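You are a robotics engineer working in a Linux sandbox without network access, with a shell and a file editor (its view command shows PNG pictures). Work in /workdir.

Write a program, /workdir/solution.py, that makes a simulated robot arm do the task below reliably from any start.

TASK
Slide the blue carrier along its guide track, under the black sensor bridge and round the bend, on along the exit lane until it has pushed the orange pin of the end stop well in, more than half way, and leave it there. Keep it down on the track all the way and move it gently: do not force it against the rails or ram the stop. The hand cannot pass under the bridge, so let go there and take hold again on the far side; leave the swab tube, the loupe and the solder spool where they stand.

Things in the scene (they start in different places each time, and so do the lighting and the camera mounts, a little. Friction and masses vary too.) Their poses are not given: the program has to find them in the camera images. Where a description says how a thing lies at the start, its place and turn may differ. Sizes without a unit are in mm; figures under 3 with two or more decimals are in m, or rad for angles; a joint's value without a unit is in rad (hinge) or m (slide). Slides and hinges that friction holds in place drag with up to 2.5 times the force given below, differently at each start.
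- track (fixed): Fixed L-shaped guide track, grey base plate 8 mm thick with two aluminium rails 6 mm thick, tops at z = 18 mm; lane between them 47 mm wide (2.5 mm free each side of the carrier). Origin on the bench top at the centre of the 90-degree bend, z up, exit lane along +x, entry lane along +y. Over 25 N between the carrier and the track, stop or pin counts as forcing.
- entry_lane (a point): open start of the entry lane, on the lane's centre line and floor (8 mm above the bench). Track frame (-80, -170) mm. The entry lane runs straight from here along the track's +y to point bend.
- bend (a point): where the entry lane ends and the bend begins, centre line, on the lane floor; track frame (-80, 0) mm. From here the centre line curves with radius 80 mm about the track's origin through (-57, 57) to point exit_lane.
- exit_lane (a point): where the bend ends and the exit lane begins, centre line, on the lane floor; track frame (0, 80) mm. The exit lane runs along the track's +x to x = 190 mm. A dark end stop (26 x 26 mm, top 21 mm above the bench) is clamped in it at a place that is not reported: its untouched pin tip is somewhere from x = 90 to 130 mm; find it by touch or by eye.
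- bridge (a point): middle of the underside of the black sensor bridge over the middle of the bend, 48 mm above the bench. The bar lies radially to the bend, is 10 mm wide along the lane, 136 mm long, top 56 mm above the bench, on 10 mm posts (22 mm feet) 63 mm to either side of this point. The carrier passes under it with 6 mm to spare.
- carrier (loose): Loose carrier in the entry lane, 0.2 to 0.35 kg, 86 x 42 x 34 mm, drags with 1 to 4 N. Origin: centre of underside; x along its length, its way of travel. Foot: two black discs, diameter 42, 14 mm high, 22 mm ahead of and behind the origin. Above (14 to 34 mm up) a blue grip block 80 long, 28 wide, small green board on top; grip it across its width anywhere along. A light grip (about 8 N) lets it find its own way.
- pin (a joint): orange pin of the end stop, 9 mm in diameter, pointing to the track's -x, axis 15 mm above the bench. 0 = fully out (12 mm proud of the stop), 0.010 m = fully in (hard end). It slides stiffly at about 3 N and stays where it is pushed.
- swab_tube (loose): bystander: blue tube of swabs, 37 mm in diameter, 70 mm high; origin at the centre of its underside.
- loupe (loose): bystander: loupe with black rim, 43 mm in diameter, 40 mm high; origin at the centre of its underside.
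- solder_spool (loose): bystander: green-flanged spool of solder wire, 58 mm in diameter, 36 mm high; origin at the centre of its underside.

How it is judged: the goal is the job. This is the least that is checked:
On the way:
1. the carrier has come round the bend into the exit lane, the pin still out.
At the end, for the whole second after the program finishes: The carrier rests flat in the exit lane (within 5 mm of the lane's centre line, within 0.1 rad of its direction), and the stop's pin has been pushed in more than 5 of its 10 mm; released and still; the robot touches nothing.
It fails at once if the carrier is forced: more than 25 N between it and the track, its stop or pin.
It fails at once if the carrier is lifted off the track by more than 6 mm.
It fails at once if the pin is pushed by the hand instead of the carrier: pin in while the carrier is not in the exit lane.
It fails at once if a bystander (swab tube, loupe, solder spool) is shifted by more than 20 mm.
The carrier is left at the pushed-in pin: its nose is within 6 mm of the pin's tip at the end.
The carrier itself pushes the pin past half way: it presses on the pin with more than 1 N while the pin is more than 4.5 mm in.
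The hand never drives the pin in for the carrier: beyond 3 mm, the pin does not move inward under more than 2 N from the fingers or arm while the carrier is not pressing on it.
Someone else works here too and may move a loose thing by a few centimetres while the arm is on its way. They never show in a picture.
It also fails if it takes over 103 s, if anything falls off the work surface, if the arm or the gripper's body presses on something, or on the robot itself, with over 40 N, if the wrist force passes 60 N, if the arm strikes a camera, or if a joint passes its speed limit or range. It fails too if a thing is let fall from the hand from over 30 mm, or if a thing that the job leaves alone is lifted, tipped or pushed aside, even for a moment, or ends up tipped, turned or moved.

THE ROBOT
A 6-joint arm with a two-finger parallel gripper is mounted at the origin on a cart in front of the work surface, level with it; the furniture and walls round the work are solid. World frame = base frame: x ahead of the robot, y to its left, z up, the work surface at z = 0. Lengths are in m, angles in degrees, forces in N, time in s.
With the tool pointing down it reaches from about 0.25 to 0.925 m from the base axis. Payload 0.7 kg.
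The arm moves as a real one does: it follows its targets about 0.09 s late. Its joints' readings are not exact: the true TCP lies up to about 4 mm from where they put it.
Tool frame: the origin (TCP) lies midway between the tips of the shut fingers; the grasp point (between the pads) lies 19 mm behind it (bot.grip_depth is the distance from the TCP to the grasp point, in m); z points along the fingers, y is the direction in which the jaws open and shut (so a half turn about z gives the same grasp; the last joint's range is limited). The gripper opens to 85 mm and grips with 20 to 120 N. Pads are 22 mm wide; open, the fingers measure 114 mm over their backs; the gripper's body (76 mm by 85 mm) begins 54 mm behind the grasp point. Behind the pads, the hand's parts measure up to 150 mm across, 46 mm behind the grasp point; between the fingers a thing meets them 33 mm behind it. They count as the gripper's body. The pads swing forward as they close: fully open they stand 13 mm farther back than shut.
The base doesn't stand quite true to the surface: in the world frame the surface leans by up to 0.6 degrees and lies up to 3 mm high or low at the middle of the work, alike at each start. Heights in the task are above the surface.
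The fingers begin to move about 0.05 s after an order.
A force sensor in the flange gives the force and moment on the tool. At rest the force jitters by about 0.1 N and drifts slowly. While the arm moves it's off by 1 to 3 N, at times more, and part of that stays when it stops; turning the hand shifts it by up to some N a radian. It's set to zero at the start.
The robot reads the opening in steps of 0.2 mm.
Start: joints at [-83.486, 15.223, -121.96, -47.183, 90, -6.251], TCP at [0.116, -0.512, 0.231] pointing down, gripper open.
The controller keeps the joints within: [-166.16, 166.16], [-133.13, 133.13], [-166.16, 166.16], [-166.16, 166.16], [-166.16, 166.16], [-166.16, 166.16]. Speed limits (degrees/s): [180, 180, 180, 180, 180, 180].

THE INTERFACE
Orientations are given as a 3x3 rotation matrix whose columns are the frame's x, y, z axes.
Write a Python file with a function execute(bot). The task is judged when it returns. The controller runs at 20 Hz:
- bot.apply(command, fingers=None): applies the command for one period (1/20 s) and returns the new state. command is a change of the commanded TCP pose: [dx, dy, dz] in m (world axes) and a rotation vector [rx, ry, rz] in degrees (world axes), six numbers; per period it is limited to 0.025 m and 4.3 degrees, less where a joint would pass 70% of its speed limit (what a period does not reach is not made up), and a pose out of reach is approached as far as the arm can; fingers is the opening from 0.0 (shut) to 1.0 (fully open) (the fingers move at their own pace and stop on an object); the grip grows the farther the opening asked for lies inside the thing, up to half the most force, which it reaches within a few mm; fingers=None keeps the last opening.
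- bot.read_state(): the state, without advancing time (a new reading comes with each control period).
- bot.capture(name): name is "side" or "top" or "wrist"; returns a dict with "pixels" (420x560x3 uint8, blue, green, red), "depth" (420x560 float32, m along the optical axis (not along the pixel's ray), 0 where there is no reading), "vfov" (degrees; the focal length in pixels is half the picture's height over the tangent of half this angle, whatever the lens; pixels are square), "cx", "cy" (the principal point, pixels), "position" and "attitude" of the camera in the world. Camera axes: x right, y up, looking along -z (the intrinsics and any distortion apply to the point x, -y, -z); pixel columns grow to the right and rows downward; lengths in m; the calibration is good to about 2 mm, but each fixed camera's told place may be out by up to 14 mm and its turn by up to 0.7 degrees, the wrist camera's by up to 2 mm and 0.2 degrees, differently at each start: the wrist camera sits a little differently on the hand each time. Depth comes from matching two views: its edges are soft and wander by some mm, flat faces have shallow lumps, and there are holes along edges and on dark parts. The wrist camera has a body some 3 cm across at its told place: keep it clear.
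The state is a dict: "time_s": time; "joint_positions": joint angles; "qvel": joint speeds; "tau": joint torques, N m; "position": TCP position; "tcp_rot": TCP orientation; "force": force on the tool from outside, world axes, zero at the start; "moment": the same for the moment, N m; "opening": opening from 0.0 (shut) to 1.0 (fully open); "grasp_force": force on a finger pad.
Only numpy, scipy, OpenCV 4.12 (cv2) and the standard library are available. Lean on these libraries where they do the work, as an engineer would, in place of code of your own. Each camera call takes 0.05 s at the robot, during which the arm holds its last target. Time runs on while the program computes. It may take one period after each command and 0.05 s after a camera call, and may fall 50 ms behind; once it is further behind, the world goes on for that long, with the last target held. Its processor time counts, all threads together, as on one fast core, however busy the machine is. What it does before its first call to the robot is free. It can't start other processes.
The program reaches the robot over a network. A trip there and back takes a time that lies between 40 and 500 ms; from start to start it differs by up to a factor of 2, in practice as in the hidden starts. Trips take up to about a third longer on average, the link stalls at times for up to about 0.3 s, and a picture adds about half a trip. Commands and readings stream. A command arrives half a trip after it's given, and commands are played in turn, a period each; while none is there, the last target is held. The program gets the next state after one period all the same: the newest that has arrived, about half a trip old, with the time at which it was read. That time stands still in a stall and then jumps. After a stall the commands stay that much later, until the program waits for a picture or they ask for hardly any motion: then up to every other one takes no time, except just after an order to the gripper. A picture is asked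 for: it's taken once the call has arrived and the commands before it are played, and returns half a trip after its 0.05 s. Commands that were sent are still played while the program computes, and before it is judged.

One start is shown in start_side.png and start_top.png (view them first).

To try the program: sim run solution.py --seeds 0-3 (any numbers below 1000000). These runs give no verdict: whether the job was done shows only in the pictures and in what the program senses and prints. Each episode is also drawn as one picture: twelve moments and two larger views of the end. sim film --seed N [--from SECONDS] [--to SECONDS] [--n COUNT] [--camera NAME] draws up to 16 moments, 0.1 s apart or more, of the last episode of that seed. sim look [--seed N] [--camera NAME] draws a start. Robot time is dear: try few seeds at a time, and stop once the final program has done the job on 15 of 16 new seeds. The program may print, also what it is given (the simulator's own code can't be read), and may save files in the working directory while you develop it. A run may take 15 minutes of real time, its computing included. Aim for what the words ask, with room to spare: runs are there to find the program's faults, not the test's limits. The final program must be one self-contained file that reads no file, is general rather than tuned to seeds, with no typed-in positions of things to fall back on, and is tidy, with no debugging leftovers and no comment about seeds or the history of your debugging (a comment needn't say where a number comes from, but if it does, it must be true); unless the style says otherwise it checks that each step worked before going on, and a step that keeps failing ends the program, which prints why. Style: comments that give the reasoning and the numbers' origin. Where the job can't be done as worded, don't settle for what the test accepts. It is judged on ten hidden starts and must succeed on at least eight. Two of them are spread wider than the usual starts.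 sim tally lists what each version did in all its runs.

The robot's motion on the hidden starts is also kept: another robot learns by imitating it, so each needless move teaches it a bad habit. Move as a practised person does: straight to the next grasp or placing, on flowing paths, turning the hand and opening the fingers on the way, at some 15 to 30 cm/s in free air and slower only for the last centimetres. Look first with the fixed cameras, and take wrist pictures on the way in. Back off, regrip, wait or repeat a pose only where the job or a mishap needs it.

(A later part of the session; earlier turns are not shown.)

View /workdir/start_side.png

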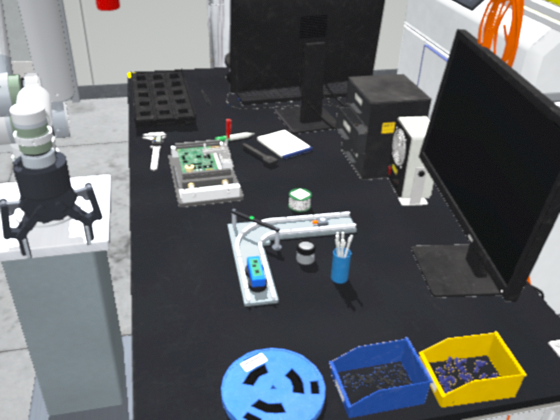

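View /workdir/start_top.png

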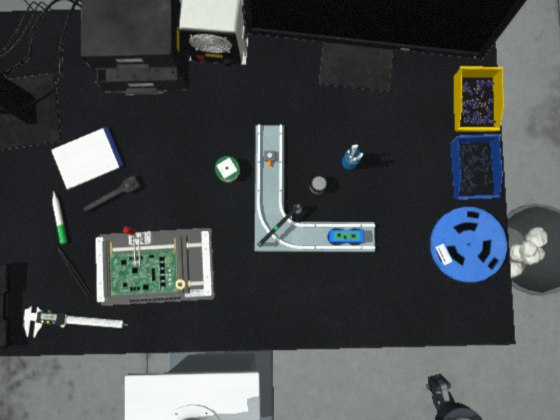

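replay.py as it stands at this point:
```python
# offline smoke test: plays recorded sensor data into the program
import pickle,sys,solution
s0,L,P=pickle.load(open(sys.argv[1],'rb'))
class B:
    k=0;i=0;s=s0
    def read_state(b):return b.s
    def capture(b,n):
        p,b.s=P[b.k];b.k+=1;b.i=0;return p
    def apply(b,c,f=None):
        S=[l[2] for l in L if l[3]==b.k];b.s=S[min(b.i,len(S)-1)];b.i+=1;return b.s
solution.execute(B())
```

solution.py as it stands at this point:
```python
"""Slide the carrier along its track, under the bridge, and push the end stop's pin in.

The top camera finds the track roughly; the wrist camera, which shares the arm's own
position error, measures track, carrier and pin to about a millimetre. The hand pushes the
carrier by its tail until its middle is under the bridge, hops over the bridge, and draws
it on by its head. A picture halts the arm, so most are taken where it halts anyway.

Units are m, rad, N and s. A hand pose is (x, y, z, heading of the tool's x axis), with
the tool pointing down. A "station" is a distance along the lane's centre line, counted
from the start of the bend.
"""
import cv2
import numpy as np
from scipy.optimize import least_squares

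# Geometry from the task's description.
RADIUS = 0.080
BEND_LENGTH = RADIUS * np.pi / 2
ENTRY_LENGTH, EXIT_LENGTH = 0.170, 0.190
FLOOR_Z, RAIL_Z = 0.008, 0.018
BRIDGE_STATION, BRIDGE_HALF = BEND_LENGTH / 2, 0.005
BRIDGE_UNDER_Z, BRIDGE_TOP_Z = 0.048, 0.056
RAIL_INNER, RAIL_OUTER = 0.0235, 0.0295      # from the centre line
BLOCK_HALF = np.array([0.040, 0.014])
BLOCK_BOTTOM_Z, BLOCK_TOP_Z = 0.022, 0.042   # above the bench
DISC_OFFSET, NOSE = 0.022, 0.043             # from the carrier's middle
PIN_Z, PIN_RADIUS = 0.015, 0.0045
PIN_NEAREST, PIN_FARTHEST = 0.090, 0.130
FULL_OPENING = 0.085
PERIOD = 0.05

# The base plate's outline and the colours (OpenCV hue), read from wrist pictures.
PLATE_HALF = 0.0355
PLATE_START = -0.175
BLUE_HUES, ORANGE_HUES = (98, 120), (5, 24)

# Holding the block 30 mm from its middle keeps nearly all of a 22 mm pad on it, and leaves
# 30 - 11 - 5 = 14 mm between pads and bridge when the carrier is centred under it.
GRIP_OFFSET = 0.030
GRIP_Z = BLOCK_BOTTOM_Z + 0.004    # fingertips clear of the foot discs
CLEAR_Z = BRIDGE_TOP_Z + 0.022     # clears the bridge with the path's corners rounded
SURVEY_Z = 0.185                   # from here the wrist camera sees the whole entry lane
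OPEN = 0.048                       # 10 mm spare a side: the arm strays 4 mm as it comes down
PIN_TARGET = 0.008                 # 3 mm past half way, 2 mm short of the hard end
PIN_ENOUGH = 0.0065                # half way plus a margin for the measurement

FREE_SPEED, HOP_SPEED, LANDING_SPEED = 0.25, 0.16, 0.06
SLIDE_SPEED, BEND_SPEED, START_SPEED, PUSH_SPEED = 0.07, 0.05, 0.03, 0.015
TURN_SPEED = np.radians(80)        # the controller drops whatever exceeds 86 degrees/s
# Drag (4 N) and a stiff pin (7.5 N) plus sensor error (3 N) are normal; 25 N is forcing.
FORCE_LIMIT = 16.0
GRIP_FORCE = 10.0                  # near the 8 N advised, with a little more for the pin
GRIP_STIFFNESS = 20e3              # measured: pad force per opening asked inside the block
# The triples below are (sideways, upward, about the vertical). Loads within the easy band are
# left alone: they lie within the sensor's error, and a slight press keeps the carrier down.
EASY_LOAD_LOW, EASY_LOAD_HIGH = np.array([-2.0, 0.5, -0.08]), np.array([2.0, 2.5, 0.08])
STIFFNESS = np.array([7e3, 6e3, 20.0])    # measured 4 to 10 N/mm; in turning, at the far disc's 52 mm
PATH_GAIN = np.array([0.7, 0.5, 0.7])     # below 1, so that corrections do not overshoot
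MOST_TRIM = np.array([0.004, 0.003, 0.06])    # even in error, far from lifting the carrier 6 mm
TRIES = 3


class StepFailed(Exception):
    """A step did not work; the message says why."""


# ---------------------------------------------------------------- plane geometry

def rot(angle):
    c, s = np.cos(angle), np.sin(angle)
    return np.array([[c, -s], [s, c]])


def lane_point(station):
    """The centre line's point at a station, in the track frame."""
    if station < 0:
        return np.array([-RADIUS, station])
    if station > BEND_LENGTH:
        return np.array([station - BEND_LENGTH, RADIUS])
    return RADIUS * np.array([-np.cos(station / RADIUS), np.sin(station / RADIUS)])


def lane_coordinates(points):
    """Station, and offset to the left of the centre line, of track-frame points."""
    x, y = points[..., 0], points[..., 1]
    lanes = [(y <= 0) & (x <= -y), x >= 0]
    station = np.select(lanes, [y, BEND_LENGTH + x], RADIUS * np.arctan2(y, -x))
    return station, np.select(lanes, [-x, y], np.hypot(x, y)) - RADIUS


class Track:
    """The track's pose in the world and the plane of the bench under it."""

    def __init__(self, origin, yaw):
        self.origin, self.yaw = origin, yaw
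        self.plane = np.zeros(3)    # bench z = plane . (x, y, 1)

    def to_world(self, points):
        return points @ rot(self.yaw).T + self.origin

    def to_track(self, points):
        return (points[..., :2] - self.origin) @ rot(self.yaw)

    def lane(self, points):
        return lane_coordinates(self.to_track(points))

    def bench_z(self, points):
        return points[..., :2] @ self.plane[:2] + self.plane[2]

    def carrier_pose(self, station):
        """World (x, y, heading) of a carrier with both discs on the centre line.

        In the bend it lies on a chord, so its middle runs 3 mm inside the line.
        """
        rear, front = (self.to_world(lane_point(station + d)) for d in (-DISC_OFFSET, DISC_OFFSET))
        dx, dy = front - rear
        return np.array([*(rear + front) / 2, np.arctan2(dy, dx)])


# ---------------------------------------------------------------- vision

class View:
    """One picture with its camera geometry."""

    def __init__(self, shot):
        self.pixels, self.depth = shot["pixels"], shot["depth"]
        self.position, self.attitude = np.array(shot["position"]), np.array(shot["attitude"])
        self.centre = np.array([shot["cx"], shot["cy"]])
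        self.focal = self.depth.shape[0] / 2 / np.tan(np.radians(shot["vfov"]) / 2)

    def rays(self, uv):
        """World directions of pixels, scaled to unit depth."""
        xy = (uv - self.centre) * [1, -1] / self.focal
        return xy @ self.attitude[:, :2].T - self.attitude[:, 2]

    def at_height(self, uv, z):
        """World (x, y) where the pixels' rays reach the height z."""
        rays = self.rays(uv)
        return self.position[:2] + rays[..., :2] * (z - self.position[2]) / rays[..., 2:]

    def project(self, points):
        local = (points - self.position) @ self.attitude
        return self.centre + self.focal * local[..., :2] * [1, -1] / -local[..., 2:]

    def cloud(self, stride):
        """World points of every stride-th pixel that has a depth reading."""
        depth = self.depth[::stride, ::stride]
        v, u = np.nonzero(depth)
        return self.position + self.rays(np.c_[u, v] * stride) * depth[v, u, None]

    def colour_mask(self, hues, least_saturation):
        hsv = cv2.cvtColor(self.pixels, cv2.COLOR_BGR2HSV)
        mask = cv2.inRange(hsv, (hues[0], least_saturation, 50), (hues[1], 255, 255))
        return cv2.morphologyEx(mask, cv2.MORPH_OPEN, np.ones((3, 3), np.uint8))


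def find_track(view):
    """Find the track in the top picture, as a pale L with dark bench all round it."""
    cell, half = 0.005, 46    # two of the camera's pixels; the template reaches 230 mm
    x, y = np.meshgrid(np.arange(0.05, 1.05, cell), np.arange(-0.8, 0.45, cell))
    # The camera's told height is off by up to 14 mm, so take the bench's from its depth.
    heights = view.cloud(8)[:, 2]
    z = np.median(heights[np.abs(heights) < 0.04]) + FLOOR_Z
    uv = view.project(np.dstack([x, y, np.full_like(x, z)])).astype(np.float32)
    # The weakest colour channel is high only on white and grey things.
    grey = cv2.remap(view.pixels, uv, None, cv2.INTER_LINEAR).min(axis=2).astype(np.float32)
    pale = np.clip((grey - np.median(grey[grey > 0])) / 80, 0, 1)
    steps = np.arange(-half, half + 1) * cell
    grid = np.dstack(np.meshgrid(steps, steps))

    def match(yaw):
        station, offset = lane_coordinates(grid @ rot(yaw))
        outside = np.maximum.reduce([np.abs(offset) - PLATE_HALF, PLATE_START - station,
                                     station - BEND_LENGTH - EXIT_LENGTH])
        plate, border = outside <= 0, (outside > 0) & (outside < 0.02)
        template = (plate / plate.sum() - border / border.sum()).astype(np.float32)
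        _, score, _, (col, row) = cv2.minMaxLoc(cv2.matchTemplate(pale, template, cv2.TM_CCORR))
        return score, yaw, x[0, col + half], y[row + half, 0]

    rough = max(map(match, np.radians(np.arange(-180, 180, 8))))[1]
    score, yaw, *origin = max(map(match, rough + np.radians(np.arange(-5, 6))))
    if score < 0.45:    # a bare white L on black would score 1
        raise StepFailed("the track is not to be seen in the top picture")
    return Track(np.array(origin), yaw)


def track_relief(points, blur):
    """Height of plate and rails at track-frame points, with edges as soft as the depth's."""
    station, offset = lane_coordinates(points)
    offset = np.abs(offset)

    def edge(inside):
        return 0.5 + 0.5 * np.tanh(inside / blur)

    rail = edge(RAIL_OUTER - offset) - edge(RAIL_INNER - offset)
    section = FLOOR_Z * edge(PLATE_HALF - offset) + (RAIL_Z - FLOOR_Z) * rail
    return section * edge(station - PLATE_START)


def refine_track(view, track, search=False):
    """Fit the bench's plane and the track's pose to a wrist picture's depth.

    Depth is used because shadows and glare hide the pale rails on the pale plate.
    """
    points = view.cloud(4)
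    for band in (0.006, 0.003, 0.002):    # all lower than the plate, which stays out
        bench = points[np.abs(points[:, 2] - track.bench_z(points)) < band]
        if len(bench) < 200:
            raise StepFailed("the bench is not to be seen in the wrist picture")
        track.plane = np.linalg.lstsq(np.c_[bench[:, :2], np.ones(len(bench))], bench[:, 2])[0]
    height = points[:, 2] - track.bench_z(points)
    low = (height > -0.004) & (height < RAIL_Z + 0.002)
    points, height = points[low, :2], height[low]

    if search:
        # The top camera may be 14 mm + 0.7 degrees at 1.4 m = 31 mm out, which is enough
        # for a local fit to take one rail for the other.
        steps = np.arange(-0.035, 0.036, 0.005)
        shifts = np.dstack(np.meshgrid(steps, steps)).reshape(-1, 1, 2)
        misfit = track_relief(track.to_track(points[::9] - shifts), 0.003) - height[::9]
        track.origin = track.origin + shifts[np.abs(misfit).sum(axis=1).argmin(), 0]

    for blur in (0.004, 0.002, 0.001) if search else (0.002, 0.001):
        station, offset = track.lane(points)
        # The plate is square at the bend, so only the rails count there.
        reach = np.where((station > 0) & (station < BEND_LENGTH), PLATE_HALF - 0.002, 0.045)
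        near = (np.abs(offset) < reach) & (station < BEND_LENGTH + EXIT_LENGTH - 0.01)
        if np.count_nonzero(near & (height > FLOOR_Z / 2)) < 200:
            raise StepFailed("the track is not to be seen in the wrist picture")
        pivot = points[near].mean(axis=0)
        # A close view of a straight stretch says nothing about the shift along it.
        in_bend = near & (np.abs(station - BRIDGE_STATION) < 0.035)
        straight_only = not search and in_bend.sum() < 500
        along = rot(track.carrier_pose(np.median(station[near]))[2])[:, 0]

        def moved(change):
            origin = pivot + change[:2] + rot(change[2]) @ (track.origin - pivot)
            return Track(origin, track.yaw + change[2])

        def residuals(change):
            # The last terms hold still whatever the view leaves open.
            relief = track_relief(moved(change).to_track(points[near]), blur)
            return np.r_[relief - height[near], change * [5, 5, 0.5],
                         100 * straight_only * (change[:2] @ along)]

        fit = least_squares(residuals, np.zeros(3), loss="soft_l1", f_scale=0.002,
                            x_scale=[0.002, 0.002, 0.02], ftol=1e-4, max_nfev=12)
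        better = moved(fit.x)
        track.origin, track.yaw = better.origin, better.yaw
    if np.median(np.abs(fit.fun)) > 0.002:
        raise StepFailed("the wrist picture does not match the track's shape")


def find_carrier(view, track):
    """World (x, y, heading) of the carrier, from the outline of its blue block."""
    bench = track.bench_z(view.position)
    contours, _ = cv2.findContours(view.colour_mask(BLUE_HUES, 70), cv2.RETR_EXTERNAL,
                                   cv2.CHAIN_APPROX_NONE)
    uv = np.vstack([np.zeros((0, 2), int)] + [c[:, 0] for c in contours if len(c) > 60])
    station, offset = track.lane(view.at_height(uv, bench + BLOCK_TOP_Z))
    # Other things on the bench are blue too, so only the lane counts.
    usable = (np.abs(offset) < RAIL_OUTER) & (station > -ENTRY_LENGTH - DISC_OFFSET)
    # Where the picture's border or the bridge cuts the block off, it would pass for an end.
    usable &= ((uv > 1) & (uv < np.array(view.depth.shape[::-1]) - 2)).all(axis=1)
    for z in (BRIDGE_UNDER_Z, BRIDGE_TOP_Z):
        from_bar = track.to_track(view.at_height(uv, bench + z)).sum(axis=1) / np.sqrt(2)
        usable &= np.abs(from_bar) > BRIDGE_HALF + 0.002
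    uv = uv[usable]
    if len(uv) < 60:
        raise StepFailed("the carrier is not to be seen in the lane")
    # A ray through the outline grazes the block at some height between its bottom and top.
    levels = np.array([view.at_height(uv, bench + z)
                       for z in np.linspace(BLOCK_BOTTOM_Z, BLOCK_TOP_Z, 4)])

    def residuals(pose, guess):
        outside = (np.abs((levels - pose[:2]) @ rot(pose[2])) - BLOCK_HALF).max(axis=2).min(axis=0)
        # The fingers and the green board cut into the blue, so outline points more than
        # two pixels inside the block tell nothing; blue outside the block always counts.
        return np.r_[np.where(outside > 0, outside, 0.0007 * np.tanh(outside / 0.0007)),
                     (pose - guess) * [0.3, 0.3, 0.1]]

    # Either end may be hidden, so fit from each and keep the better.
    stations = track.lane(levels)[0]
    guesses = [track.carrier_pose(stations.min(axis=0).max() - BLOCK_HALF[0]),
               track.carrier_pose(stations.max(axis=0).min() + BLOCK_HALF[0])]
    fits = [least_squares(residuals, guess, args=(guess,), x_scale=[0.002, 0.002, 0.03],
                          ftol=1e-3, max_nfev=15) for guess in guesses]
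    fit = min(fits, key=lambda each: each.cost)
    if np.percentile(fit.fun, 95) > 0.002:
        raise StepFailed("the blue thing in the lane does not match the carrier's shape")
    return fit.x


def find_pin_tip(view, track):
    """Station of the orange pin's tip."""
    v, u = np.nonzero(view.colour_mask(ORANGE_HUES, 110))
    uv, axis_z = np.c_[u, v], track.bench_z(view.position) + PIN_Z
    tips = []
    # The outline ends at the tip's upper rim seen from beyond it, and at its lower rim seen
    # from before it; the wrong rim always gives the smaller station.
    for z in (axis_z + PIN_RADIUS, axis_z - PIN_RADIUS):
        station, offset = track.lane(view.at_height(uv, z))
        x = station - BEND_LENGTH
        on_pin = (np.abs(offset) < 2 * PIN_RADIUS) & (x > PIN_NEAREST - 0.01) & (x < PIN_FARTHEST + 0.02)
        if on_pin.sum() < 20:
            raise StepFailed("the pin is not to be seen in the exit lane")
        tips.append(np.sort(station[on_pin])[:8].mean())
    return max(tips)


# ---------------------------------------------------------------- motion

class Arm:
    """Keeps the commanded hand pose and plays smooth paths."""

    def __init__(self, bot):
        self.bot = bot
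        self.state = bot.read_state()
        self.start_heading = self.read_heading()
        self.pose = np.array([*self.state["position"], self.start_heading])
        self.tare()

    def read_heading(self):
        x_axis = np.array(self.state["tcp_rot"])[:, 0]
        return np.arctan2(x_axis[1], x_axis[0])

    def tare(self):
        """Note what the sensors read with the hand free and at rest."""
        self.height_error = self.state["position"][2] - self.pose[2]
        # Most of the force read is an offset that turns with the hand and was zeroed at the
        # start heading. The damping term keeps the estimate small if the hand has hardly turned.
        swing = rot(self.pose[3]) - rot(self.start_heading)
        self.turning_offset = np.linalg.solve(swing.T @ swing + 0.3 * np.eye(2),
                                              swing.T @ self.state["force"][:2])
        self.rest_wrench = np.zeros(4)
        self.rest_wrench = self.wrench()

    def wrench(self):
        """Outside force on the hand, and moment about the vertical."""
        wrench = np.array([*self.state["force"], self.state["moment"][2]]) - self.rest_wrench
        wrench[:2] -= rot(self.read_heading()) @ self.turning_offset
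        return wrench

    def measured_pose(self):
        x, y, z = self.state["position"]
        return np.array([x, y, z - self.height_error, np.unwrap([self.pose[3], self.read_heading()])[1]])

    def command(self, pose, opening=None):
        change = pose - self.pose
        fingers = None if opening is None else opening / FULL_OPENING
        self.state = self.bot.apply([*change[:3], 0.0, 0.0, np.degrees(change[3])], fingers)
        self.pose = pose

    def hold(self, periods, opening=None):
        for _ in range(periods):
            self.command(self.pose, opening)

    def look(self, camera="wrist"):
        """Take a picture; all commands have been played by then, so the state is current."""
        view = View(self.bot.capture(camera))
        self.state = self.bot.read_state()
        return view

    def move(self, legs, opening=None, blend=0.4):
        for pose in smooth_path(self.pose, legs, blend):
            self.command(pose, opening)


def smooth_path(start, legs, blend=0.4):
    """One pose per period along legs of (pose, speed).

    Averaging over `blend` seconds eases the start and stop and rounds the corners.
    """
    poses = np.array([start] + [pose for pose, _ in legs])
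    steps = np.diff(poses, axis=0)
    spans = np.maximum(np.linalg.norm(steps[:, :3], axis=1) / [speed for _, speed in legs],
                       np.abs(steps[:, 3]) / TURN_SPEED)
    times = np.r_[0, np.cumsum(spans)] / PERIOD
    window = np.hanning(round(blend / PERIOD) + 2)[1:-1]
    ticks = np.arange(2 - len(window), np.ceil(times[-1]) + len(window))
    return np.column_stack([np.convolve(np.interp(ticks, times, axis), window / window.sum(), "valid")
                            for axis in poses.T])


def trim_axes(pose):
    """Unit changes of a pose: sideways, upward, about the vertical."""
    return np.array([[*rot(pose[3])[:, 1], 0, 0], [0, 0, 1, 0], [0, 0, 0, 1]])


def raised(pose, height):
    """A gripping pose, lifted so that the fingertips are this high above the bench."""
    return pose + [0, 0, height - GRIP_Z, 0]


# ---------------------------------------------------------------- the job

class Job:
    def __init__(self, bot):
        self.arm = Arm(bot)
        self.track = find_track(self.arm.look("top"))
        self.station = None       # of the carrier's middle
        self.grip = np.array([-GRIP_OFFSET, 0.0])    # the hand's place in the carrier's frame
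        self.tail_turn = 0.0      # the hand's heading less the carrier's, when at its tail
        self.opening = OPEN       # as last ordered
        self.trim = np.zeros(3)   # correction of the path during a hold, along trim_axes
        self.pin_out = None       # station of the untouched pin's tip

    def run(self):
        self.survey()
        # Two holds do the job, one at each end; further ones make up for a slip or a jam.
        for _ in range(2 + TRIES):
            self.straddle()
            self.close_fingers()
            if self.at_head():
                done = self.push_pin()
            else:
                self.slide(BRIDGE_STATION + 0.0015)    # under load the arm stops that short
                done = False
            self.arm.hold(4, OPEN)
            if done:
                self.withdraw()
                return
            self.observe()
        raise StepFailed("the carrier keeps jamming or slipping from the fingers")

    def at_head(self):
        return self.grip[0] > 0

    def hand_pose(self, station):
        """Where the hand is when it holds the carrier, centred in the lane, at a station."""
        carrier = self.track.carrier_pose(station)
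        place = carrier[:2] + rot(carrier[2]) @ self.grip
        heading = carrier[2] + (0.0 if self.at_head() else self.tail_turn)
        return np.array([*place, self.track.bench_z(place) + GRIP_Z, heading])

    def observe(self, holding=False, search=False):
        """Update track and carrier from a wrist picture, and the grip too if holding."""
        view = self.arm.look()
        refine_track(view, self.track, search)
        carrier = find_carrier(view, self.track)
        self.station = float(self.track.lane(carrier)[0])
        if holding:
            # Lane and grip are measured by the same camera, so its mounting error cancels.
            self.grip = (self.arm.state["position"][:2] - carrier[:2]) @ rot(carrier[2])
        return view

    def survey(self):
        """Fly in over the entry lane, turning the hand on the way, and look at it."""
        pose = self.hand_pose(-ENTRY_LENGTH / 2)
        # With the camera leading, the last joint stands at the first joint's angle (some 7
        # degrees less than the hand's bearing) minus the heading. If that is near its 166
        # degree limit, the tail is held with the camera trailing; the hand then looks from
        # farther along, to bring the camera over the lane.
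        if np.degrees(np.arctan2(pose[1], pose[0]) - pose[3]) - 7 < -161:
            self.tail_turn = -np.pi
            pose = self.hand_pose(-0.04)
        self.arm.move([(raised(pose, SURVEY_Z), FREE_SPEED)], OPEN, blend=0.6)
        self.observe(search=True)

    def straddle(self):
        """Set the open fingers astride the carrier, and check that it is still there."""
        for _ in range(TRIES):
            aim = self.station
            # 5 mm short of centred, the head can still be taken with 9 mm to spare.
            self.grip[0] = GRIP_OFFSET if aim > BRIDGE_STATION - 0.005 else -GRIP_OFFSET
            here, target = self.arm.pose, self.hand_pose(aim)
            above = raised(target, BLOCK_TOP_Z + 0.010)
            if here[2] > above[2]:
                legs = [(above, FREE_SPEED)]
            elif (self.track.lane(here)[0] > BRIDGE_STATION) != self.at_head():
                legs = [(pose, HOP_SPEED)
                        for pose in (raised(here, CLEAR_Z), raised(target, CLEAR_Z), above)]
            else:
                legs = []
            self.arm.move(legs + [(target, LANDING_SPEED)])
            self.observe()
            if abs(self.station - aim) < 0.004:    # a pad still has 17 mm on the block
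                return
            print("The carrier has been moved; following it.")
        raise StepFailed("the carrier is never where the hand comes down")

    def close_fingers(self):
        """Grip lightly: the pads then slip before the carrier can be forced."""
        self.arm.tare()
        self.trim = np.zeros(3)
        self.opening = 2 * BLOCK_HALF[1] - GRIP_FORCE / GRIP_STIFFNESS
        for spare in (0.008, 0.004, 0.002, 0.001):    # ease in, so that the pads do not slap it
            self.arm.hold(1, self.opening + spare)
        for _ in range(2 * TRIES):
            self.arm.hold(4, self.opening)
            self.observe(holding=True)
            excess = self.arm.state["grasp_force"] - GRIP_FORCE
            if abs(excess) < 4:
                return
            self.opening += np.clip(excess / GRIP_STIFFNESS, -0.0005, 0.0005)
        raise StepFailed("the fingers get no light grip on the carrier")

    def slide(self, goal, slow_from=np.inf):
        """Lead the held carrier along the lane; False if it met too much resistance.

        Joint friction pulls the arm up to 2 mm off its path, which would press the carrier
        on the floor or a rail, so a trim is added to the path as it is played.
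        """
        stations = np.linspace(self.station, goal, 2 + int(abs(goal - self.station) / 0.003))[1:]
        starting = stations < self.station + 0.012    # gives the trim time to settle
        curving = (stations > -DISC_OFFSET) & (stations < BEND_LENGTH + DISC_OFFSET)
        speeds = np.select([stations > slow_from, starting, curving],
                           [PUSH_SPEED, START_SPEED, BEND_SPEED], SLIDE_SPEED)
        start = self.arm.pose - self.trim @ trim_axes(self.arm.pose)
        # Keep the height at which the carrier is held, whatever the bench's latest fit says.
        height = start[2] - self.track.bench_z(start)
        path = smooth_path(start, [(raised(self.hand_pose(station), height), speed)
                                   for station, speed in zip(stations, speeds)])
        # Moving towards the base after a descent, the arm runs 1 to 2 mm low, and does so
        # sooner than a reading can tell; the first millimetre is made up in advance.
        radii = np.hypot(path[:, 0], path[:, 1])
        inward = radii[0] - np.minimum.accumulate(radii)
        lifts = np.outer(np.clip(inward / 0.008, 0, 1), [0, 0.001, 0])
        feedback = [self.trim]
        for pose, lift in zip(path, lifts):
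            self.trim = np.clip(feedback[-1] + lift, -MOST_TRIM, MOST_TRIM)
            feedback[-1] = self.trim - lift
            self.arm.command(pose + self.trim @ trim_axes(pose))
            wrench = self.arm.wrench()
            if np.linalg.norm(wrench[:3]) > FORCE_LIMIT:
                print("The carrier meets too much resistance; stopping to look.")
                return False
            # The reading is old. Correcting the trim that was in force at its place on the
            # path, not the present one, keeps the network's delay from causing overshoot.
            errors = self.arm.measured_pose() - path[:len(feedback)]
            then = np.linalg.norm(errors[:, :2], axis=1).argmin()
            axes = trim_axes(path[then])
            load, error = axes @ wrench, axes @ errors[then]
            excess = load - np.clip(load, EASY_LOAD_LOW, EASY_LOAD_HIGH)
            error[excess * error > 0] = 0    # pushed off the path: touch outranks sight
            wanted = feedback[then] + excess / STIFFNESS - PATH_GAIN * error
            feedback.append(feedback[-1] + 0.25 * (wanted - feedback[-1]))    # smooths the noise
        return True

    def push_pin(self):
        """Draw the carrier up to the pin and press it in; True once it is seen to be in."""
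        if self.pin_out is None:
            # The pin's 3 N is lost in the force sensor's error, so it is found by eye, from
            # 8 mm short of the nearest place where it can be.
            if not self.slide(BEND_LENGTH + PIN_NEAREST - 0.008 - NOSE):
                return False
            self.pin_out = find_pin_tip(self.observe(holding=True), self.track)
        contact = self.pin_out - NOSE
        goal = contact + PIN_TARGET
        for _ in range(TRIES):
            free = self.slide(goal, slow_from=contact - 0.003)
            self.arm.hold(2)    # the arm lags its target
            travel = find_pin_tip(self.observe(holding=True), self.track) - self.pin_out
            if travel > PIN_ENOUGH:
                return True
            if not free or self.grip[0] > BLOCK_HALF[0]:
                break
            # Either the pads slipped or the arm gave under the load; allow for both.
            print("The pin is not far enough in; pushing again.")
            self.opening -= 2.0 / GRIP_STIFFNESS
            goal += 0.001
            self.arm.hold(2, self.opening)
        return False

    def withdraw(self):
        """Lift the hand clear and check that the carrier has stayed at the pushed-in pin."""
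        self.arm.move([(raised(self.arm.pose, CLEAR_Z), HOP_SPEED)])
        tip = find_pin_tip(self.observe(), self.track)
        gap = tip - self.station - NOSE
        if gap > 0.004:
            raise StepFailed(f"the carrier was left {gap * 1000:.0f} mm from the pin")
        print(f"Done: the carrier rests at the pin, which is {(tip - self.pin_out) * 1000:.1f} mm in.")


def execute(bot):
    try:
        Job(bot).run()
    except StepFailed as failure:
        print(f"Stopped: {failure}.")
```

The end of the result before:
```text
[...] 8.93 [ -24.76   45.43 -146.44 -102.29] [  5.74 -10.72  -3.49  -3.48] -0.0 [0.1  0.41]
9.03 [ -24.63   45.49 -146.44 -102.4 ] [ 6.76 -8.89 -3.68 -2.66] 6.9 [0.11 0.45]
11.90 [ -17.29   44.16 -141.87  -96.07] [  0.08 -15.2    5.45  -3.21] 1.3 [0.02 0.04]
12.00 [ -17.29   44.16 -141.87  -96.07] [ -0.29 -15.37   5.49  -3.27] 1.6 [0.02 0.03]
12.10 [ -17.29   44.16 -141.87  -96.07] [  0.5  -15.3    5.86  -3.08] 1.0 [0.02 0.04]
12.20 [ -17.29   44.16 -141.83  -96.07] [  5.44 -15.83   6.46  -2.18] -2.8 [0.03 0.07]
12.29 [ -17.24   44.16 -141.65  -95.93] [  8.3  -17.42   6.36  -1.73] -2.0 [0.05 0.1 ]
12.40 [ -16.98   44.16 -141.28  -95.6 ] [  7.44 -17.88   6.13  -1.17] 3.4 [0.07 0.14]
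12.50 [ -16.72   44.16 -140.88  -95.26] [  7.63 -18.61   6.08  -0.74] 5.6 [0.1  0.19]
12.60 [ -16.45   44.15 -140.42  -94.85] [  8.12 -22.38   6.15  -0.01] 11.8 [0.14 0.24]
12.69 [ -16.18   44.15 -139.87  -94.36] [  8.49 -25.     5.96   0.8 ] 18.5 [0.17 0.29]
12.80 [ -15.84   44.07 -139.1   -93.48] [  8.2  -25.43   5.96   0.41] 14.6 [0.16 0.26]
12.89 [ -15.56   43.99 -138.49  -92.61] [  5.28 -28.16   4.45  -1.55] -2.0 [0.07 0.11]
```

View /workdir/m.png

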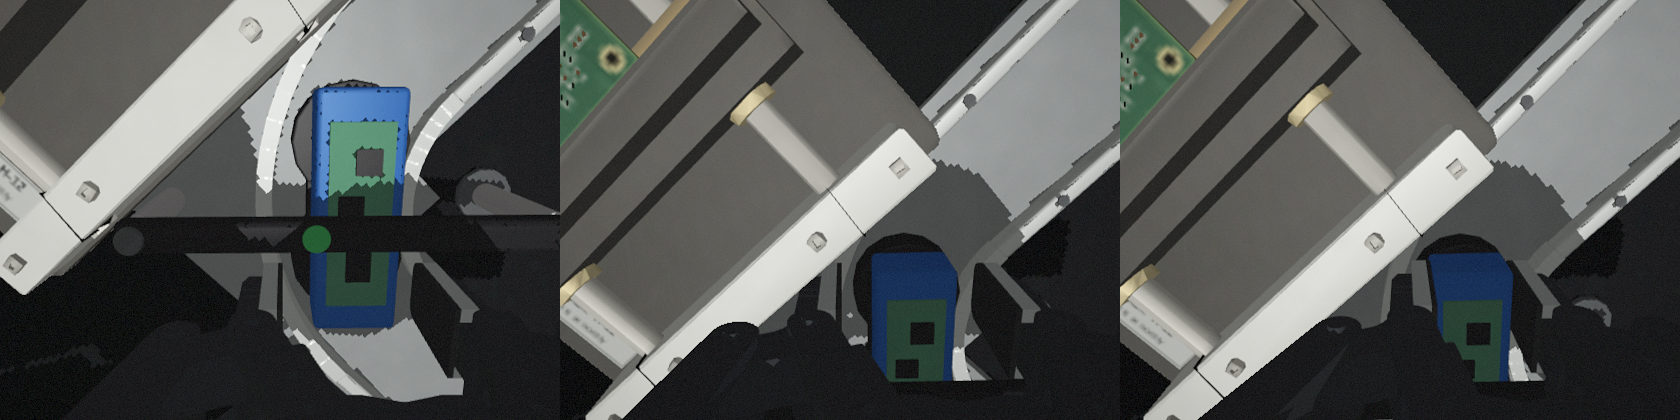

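```bash
cd /workdir; cat > idn.py <<'E'
import pickle,glob,numpy as np
from scipy.optimize import least_squares
np.set_printoptions(precision=4,suppress=True,linewidth=170)
R=[pickle.load(open(f,'rb')) for f in sorted(glob.glob('data/r_*'))];R=[r for r in R if len(r[1])>200]
S=[l[2] for r in R for l in r[1]];q=np.radians([s['joint_positions'] for s in S]);p=np.array([s['position'] for s in S])
r=p[:,0]*np.cos(q[:,0])+p[:,1]*np.sin(q[:,0]);t=-p[:,0]*np.sin(q[:,0])+p[:,1]*np.cos(q[:,0]);print('side',t.mean(),t.std())
a=[q[:,1],q[:,1]-q[:,2],q[:,1]-q[:,2]+q[:,3]]
A=np.column_stack([np.ones(len(q))]+[np.exp(1j*x) for x in a]);c=np.linalg.lstsq(A,p[:,2]+1j*r)[0];print(c,abs(A@c-p[:,2]-1j*r).max())
tau=np.array([s['tau'] for s in S]);v=np.array([s['qvel'] for s in S]);gf=np.array([s['grasp_force'] for s in S]);ep=np.concatenate([[i]*len(r[1]) for i,r in enumerate(R)])
for j in range(4):
  for e in list(range(len(R)))+[-1]:
    m=(abs(v[:,j])>1.5)&(gf<.1)&((ep==e)|(e<0))
    G=[np.ones(len(q))]+([np.sin(a[0]),np.sin(a[1])] if j==1 else [np.sin(a[1])] if j==2 else [])
    B=np.column_stack([np.sign(v[:,j]),v[:,j]]+G)[m];f=least_squares(lambda x:B@x-tau[m,j],np.zeros(B.shape[1]),loss='soft_l1',f_scale=.3);print(j+1,e,f.x,np.median(abs(f.fun)).round(2))
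def ik(p):
    r=np.sqrt(p[:,0]**2+p[:,1]**2-t.mean()**2);w=p[:,2]+1j*r-c[0]-c[3]*1j;l1,l2=abs(c[1:3])
    e=np.arccos((abs(w)**2-l1**2-l2**2)/2/l1/l2);q2=np.angle(w)-np.angle(l1+l2*np.exp(1j*e))-np.angle(c[1]);q3=-(e-np.angle(c[2])+np.angle(c[1]))
    return np.c_[np.arctan2(p[:,1],p[:,0])-np.arctan2(t.mean(),r),q2,q3,np.pi/2-q2+q3]
for s0,L,P in R:
    C=ik(s0['position']+np.cumsum([l[0][:3] for l in L],0))
    for n in(4,7):
        I=[i for i,l in enumerate(L) if l[3]==n]
        if len(I)<35:continue
        T=np.array([L[i][2]['time_s'] for i in I]);Q=np.radians([L[i][2]['joint_positions'] for i in I]);U=np.array([L[i][2]['tau'] for i in I]);Tc=T[0]+.05*np.arange(len(I));out=[]
        for j in range(4):
            best=[]
            for d in np.arange(.05,.4,.01):
                e=np.interp(T-d,Tc,C[I,j])-Q[:,j];B=np.c_[U[:,j],np.ones(len(T)),T-T[0]];x=np.linalg.lstsq(B,e)[0];best.append(((B@x-e).std()*1e3,d,1/x[0],x[2]*1e3))
            out.append('res%.2f d%.2f kp%5.0f dr%.1f'%min(best))
        print(n,' | '.join(out))
from solution import *
s0,L,P=pickle.load(open('data/r_389575.pkl','rb'));T=find_track(View(P[0][0]))
for k in range(1,6):v=View(P[k][0]);refine_track(v,T,k==1)
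X=v.cloud(2);s,d=T.lane(X)
for lo,hi in((.022,.03),(.03,.045),(.045,.07)):
    m=(X[:,2]>lo)&(X[:,2]<hi)&(s>.125)&(d>0);print(lo,hi,np.percentile(d[m],1),np.percentile(X[m,2],95))
print(cv2.cvtColor(v.pixels,cv2.COLOR_BGR2HSV)[[240,245,250,260,270,290,350],345])
E
python3 idn.py
```

```text
side 0.05714247216362254 5.3673194532326384e-05
[0.2548+0.j     0.4607-0.j     0.3438-0.j     0.1672+0.2158j] 9.236144847397378e-08
1 0 [7.4961 0.0116 0.6692] 0.43
1 1 [ 6.6954  0.0752 -0.0659] 0.26
1 2 [ 34.1846  -0.0415 -25.2652] 0.77
1 3 [ 8.2482  0.144  -2.9451] 0.29
1 -1 [7.0859 0.0417 0.2915] 0.41
2 0 [  9.2558   0.1965   2.8293 -39.1465 -13.7196] 1.59
2 1 [  7.84     0.2052  -0.1917 -33.6323  -8.6796] 1.35
2 2 [  9.3336   0.1746  -2.9436 -32.2341  -7.2499] 1.87
2 3 [  8.8614   0.1974  10.6766 -51.4178 -21.7429] 1.11
2 -1 [  9.3671   0.1787  -1.9852 -33.2862  -8.3343] 1.7
3 0 [4.0433 0.0762 3.288  8.6447] 0.23
3 1 [ 4.5691  0.0226  1.9644 11.0124] 0.13
3 2 [4.0651 0.0339 3.2741 8.1523] 0.16
3 3 [ 4.1725  0.0694  2.2011 10.577 ] 0.27
3 -1 [4.2534 0.0558 2.7191 9.6892] 0.24
4 0 [ 1.0699  0.0052 -2.4958] 0.04
4 1 [ 1.069   0.0043 -2.5044] 0.03
4 2 [ 1.0618  0.0056 -2.5013] 0.03
4 3 [ 1.0325  0.0062 -2.5238] 0.03
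4 -1 [ 1.0592  0.0055 -2.5043] 0.03
4 res0.43 d0.19 kp 3071 dr-0.4 | res0.43 d0.11 kp 2080 dr1.0 | res0.30 d0.19 kp 1573 dr0.5 | res0.28 d0.19 kp  401 dr-0.6
7 res1.30 d0.11 kp 1098 dr-2.8 | res0.28 d0.18 kp 2164 dr0.4 | res1.06 d0.20 kp 1255 dr-2.3 | res0.49 d0.19 kp  670 dr-0.2
4 res1.11 d0.18 kp 2514 dr-1.4 | res0.83 d0.27 kp27224 dr1.0 | res0.72 d0.18 kp 1169 dr2.5 | res0.50 d0.21 kp  444 dr0.1
7 res1.31 d0.26 kp 2759 dr-1.3 | res0.29 d0.17 kp 1717 dr0.3 | res1.34 d0.24 kp 1165 dr-4.9 | res0.37 d0.20 kp  665 dr-0.4
4 res0.95 d0.16 kp 3124 dr-0.5 | res0.55 d0.34 kp12376 dr0.4 | res0.54 d0.15 kp 1269 dr2.1 | res0.28 d0.18 kp  425 dr0.1
7 res1.05 d0.13 kp 1077 dr-2.4 | res0.29 d0.25 kp 6064 dr-0.4 | res0.43 d0.20 kp 1675 dr-1.3 | res0.32 d0.20 kp  725 dr-0.7
4 res1.95 d0.22 kp 4415 dr0.4 | res0.75 d0.32 kp 2618 dr1.2 | res1.77 d0.21 kp-6371 dr-0.8 | res1.79 d0.22 kp  294 dr-0.3
0.022 0.03 0.01932521809981083 0.029714902906521148
0.03 0.045 0.02210497456831086 0.044585425514327114
0.045 0.07 0.025652497407726037 0.04987969417356801
[[ 55  70  22]
 [ 50  31  25]
 [  8  43  24]
 [109 171  82]
 [110 165  85]
 [106 213  86]
 [ 73  98  65]]
```

```bash
cd /workdir; cat > idn2.py <<'E'
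import pickle,glob,numpy as np
from scipy.optimize import least_squares
np.set_printoptions(precision=2,suppress=True,linewidth=170)
R=[pickle.load(open(f,'rb')) for f in sorted(glob.glob('data/r_*'))]
S=[l[2] for r in R for l in r[1]];q=np.radians([s['joint_positions'] for s in S]);p=np.array([s['position'] for s in S]);tau=np.array([s['tau'] for s in S]);gf=np.array([s['grasp_force'] for s in S])
F=np.array([s['force'] for s in S]);last=np.maximum.accumulate(np.where(gf<.01,np.arange(len(S)),0));F=F-F[last]
v=np.degrees(np.gradient(q,axis=0))*20;ac=np.gradient(v,axis=0)*20
ax=np.c_[-np.sin(q[:,0]),np.cos(q[:,0]),0*gf];ext=(np.cross(p-[0,0,.2548],F)*ax).sum(1)
m=(abs(v[:,1])>.4)&(abs(v[:,1])<6)&(abs(ac[:,1])<15);y=tau[:,1]+ext+2.6+9.7*np.sin(q[:,1]-q[:,2])
B=np.c_[np.sign(v[:,1]),np.sin(q[:,1]),v[:,1]][m];f=least_squares(lambda x:B@x-y[m],np.zeros(3),loss='soft_l1',f_scale=.3);print(f.x,np.median(abs(f.fun)),(B[:,0]>0).sum(),(B[:,0]<0).sum())
E
python3 idn2.py
```

```text
[  9.31 -28.53   0.15] 0.41866326396433706 280 144
```

```bash
cd /workdir; python3 - <<'E'
s=open('solution.py').read()
def rep(a,b):
    global s
    assert a in s,a
    s=s.replace(a,b)
a=s.index("        # Moving towards the base after");b=s.index("            wrench = self.arm.wrench()")
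s=s[:a]+'''        trims = []
        for pose, lead in zip(path, self.friction.leads(path, self.arm.state)):
            trims.append(self.trim)
            self.arm.command(pose + self.trim @ trim_axes(pose), lead=lead)
'''+s[b:]
rep("path[:len(feedback)]","path[:len(trims)]");rep("feedback[then]","trims[then]")
rep("            feedback.append(feedback[-1] + 0.25 * (wanted - feedback[-1]))    # smooths the noise\n","            smoothed = self.trim + 0.25 * (wanted - self.trim)    # over some four noisy readings\n            self.trim = np.clip(smoothed, -MOST_TRIM, MOST_TRIM)\n")
rep('''        Joint friction pulls the arm up to 2 mm off its path, which would press the carrier
        on the floor or a rail, so a trim is added to the path as it is played.
''','''        The joints' friction is allowed for in advance. What error is left would press the
        carrier on the floor or a rail, so the path is also trimmed as it is played.
''')
rep("        self.arm.tare()\n        self.trim = np.zeros(3)\n","        self.arm.tare()\n        self.friction = JointFriction(self.arm.state)\n")
rep("        self.pin_out = None","        self.friction = None      # the joints' friction state during a hold\n        self.pin_out = None")
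rep("            self.arm.hold(4, OPEN)\n","            self.let_go()\n")
rep("    def slide(self",'''    def let_go(self):
        """Open the fingers, and fade out the corrections that only the hold needed."""
        self.arm.hold(2, AJAR)
        pose, lead = self.arm.pose, self.arm.lead
        for share in (1 / 3, 2 / 3, 1):
            self.arm.command(pose - share * self.trim @ trim_axes(pose), lead=(1 - share) * lead)
        self.trim = np.zeros(3)

    def slide(self''')
rep("PIN_TARGET = ","AJAR = 0.042                       # enough for the short hop, and keeps the fingers over the plate\nPIN_TARGET = ")
a=s.index("    def command(");b=s.index("    def hold(")
s=s[:a]+'''    def command(self, pose, opening=None, lead=None):
        """Command a pose for one period; opening and lead stay as they are unless given."""
        lead = self.lead if lead is None else lead
        shift = pose[:3] + lead[:3] - self.pose[:3] - self.lead[:3]
        turn = (Rotation.from_rotvec(lead[3:]) * Rotation.from_rotvec([0, 0, pose[3] - self.pose[3]])
                * Rotation.from_rotvec(-self.lead[3:]))
        fingers = None if opening is None else opening / FULL_OPENING
        self.state = self.bot.apply([*shift, *turn.as_rotvec(degrees=True)], fingers)
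        self.pose, self.lead = pose, lead

'''+s[b:]
rep("self.start_heading])\n","self.start_heading])\n        self.lead = np.zeros(6)    # small shift and turn commanded on top, see JointFriction\n")
rep("class Arm:",'''class JointFriction:
    """Makes up for dry friction in the first four joints during a hold.

    A joint that reverses sticks until its target is far enough ahead to swing its torque
    from one friction limit to the other. At the shoulder that is some 5 mm of height at
    the hand: enough to lift the carrier or press it hard on the floor. So each joint's
    target is given that lead as it reverses. The figures are fitted to logged joint
    angles, torques and hand positions.
    """
    SHOULDER_Z, UPPER_ARM, FOREARM = 0.2548, 0.4607, 0.3438
    FRICTION = np.array([7.3, 9.3, 4.3, 1.06])           # N m
    SERVO_GAIN = np.array([3000, 2200, 1400, 500])       # N m / rad

    def __init__(self, state):
        _, shoulder, elbow = np.radians(state["joint_positions"][:3])
        at_elbow = 2.6 + 9.7 * np.sin(shoulder - elbow)
        gravity = np.array([0, -28.5 * np.sin(shoulder) - at_elbow, at_elbow, -2.5])
        # Where each joint's torque stands between its friction limits, from -1 to 1.
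        self.at_rest = np.clip((state["tau"][:4] - gravity) / self.FRICTION, -1, 1)
        self.side = self.at_rest

    def jacobian(self, joints, position):
        """The hand's shift and turn (6 rows) per unit turn of each of the four joints."""
        yaw, shoulder, elbow, _ = joints
        out, across, up = Rotation.from_euler("z", yaw).as_matrix().T
        links = [self.SHOULDER_Z * up, 0 * up,
                 self.UPPER_ARM * (np.sin(shoulder) * out + np.cos(shoulder) * up),
                 self.FOREARM * (np.sin(shoulder - elbow) * out + np.cos(shoulder - elbow) * up)]
        axes = np.array([up, across, -across, across])
        return np.hstack([np.cross(axes, position - np.cumsum(links, axis=0)), axes]).T

    def leads(self, path, state):
        """Yield the shift and turn to add to each pose of a path."""
        joints = np.radians(state["joint_positions"][:4])
        for position, step in zip(path[:, :3], np.diff(path[:, :3], axis=0, append=path[-1:, :3])):
            jacobian = self.jacobian(joints, position)
            # The fourth equation keeps the tool pointing down.
            turns = np.linalg.solve(np.vstack([jacobian[:3], [0, 1, -1, 1]]), [*step, 0])
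            joints = joints + turns
            # A swing takes 1 mrad (half a millimetre at the hand) and at least five periods.
            self.side = np.clip(self.side + np.clip(turns / 0.0005, -0.4, 0.4), -1, 1)
            yield jacobian @ ((self.side - self.at_rest) * self.FRICTION / self.SERVO_GAIN)


class Arm:''')
rep("import least_squares\n","import least_squares\nfrom scipy.spatial.transform import Rotation\n")
rep("least_saturation, 50)","least_saturation, 40)")
open('solution.py','w').write(s)
E
cat > t4.py <<'E'
from solution import *;import pickle,sys
s0,L,P=pickle.load(open(sys.argv[1],'rb'));T=find_track(View(P[0][0]));O=[]
for k in range(1,len(P)):
    v=View(P[k][0]);refine_track(v,T,k==1);c=find_carrier(v,T);im=v.pixels.copy();print(k,np.round(np.array(T.lane(c))*1e3,1),np.degrees(c[2]-T.carrier_pose(T.lane(c)[0])[2]).round(1))
    cv2.drawContours(im,cv2.findContours(v.colour_mask(BLUE_HUES,70),0,1)[0],-1,(0,255,255))
    for z in(.022,.042):
        W=(BLOCK_HALF*[[1,1],[1,-1],[-1,-1],[-1,1]])@rot(c[2]).T+c[:2];cv2.polylines(im,[v.project(np.c_[W,T.bench_z(W)+z]).round().astype('i4')],1,(0,0,255))
    if str(k) in sys.argv[2:]:O.append(cv2.resize(im[:,200:480],None,fx=2,fy=2))
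cv2.imwrite('m.png',np.hstack(O))
E
python3 replay.py data/r_375237.pkl; python3 t4.py data/r_389575.pkl 5 6 9
```

View /workdir/m.png

```text
Done: the carrier rests at the pin, which is 7.2 mm in.
1 [-98.5   0.9] -0.1
2 [-99.5   0.8] 0.4
3 [-99.6   0.6] -0.1
4 [64.3 -4.3] 2.0
5 [63.9 -3.2] -2.3
6 [63.8 -2.8] -2.3
7 [86.7 -3.9] -0.5
8 [86.7 -3.7] -0.5
9 [86.5 -3.2] -1.1
10 [88.1 -2.7] -3.9
11 [88.3 -2.5] -3.8
12 [88.1 -2. ] -2.8
13 [90.1 -3.4] -3.6
14 [90.2 -3.1] -3.6
15 [92.  -2.8] -1.5
16 [93.5 -4. ] -3.7
```

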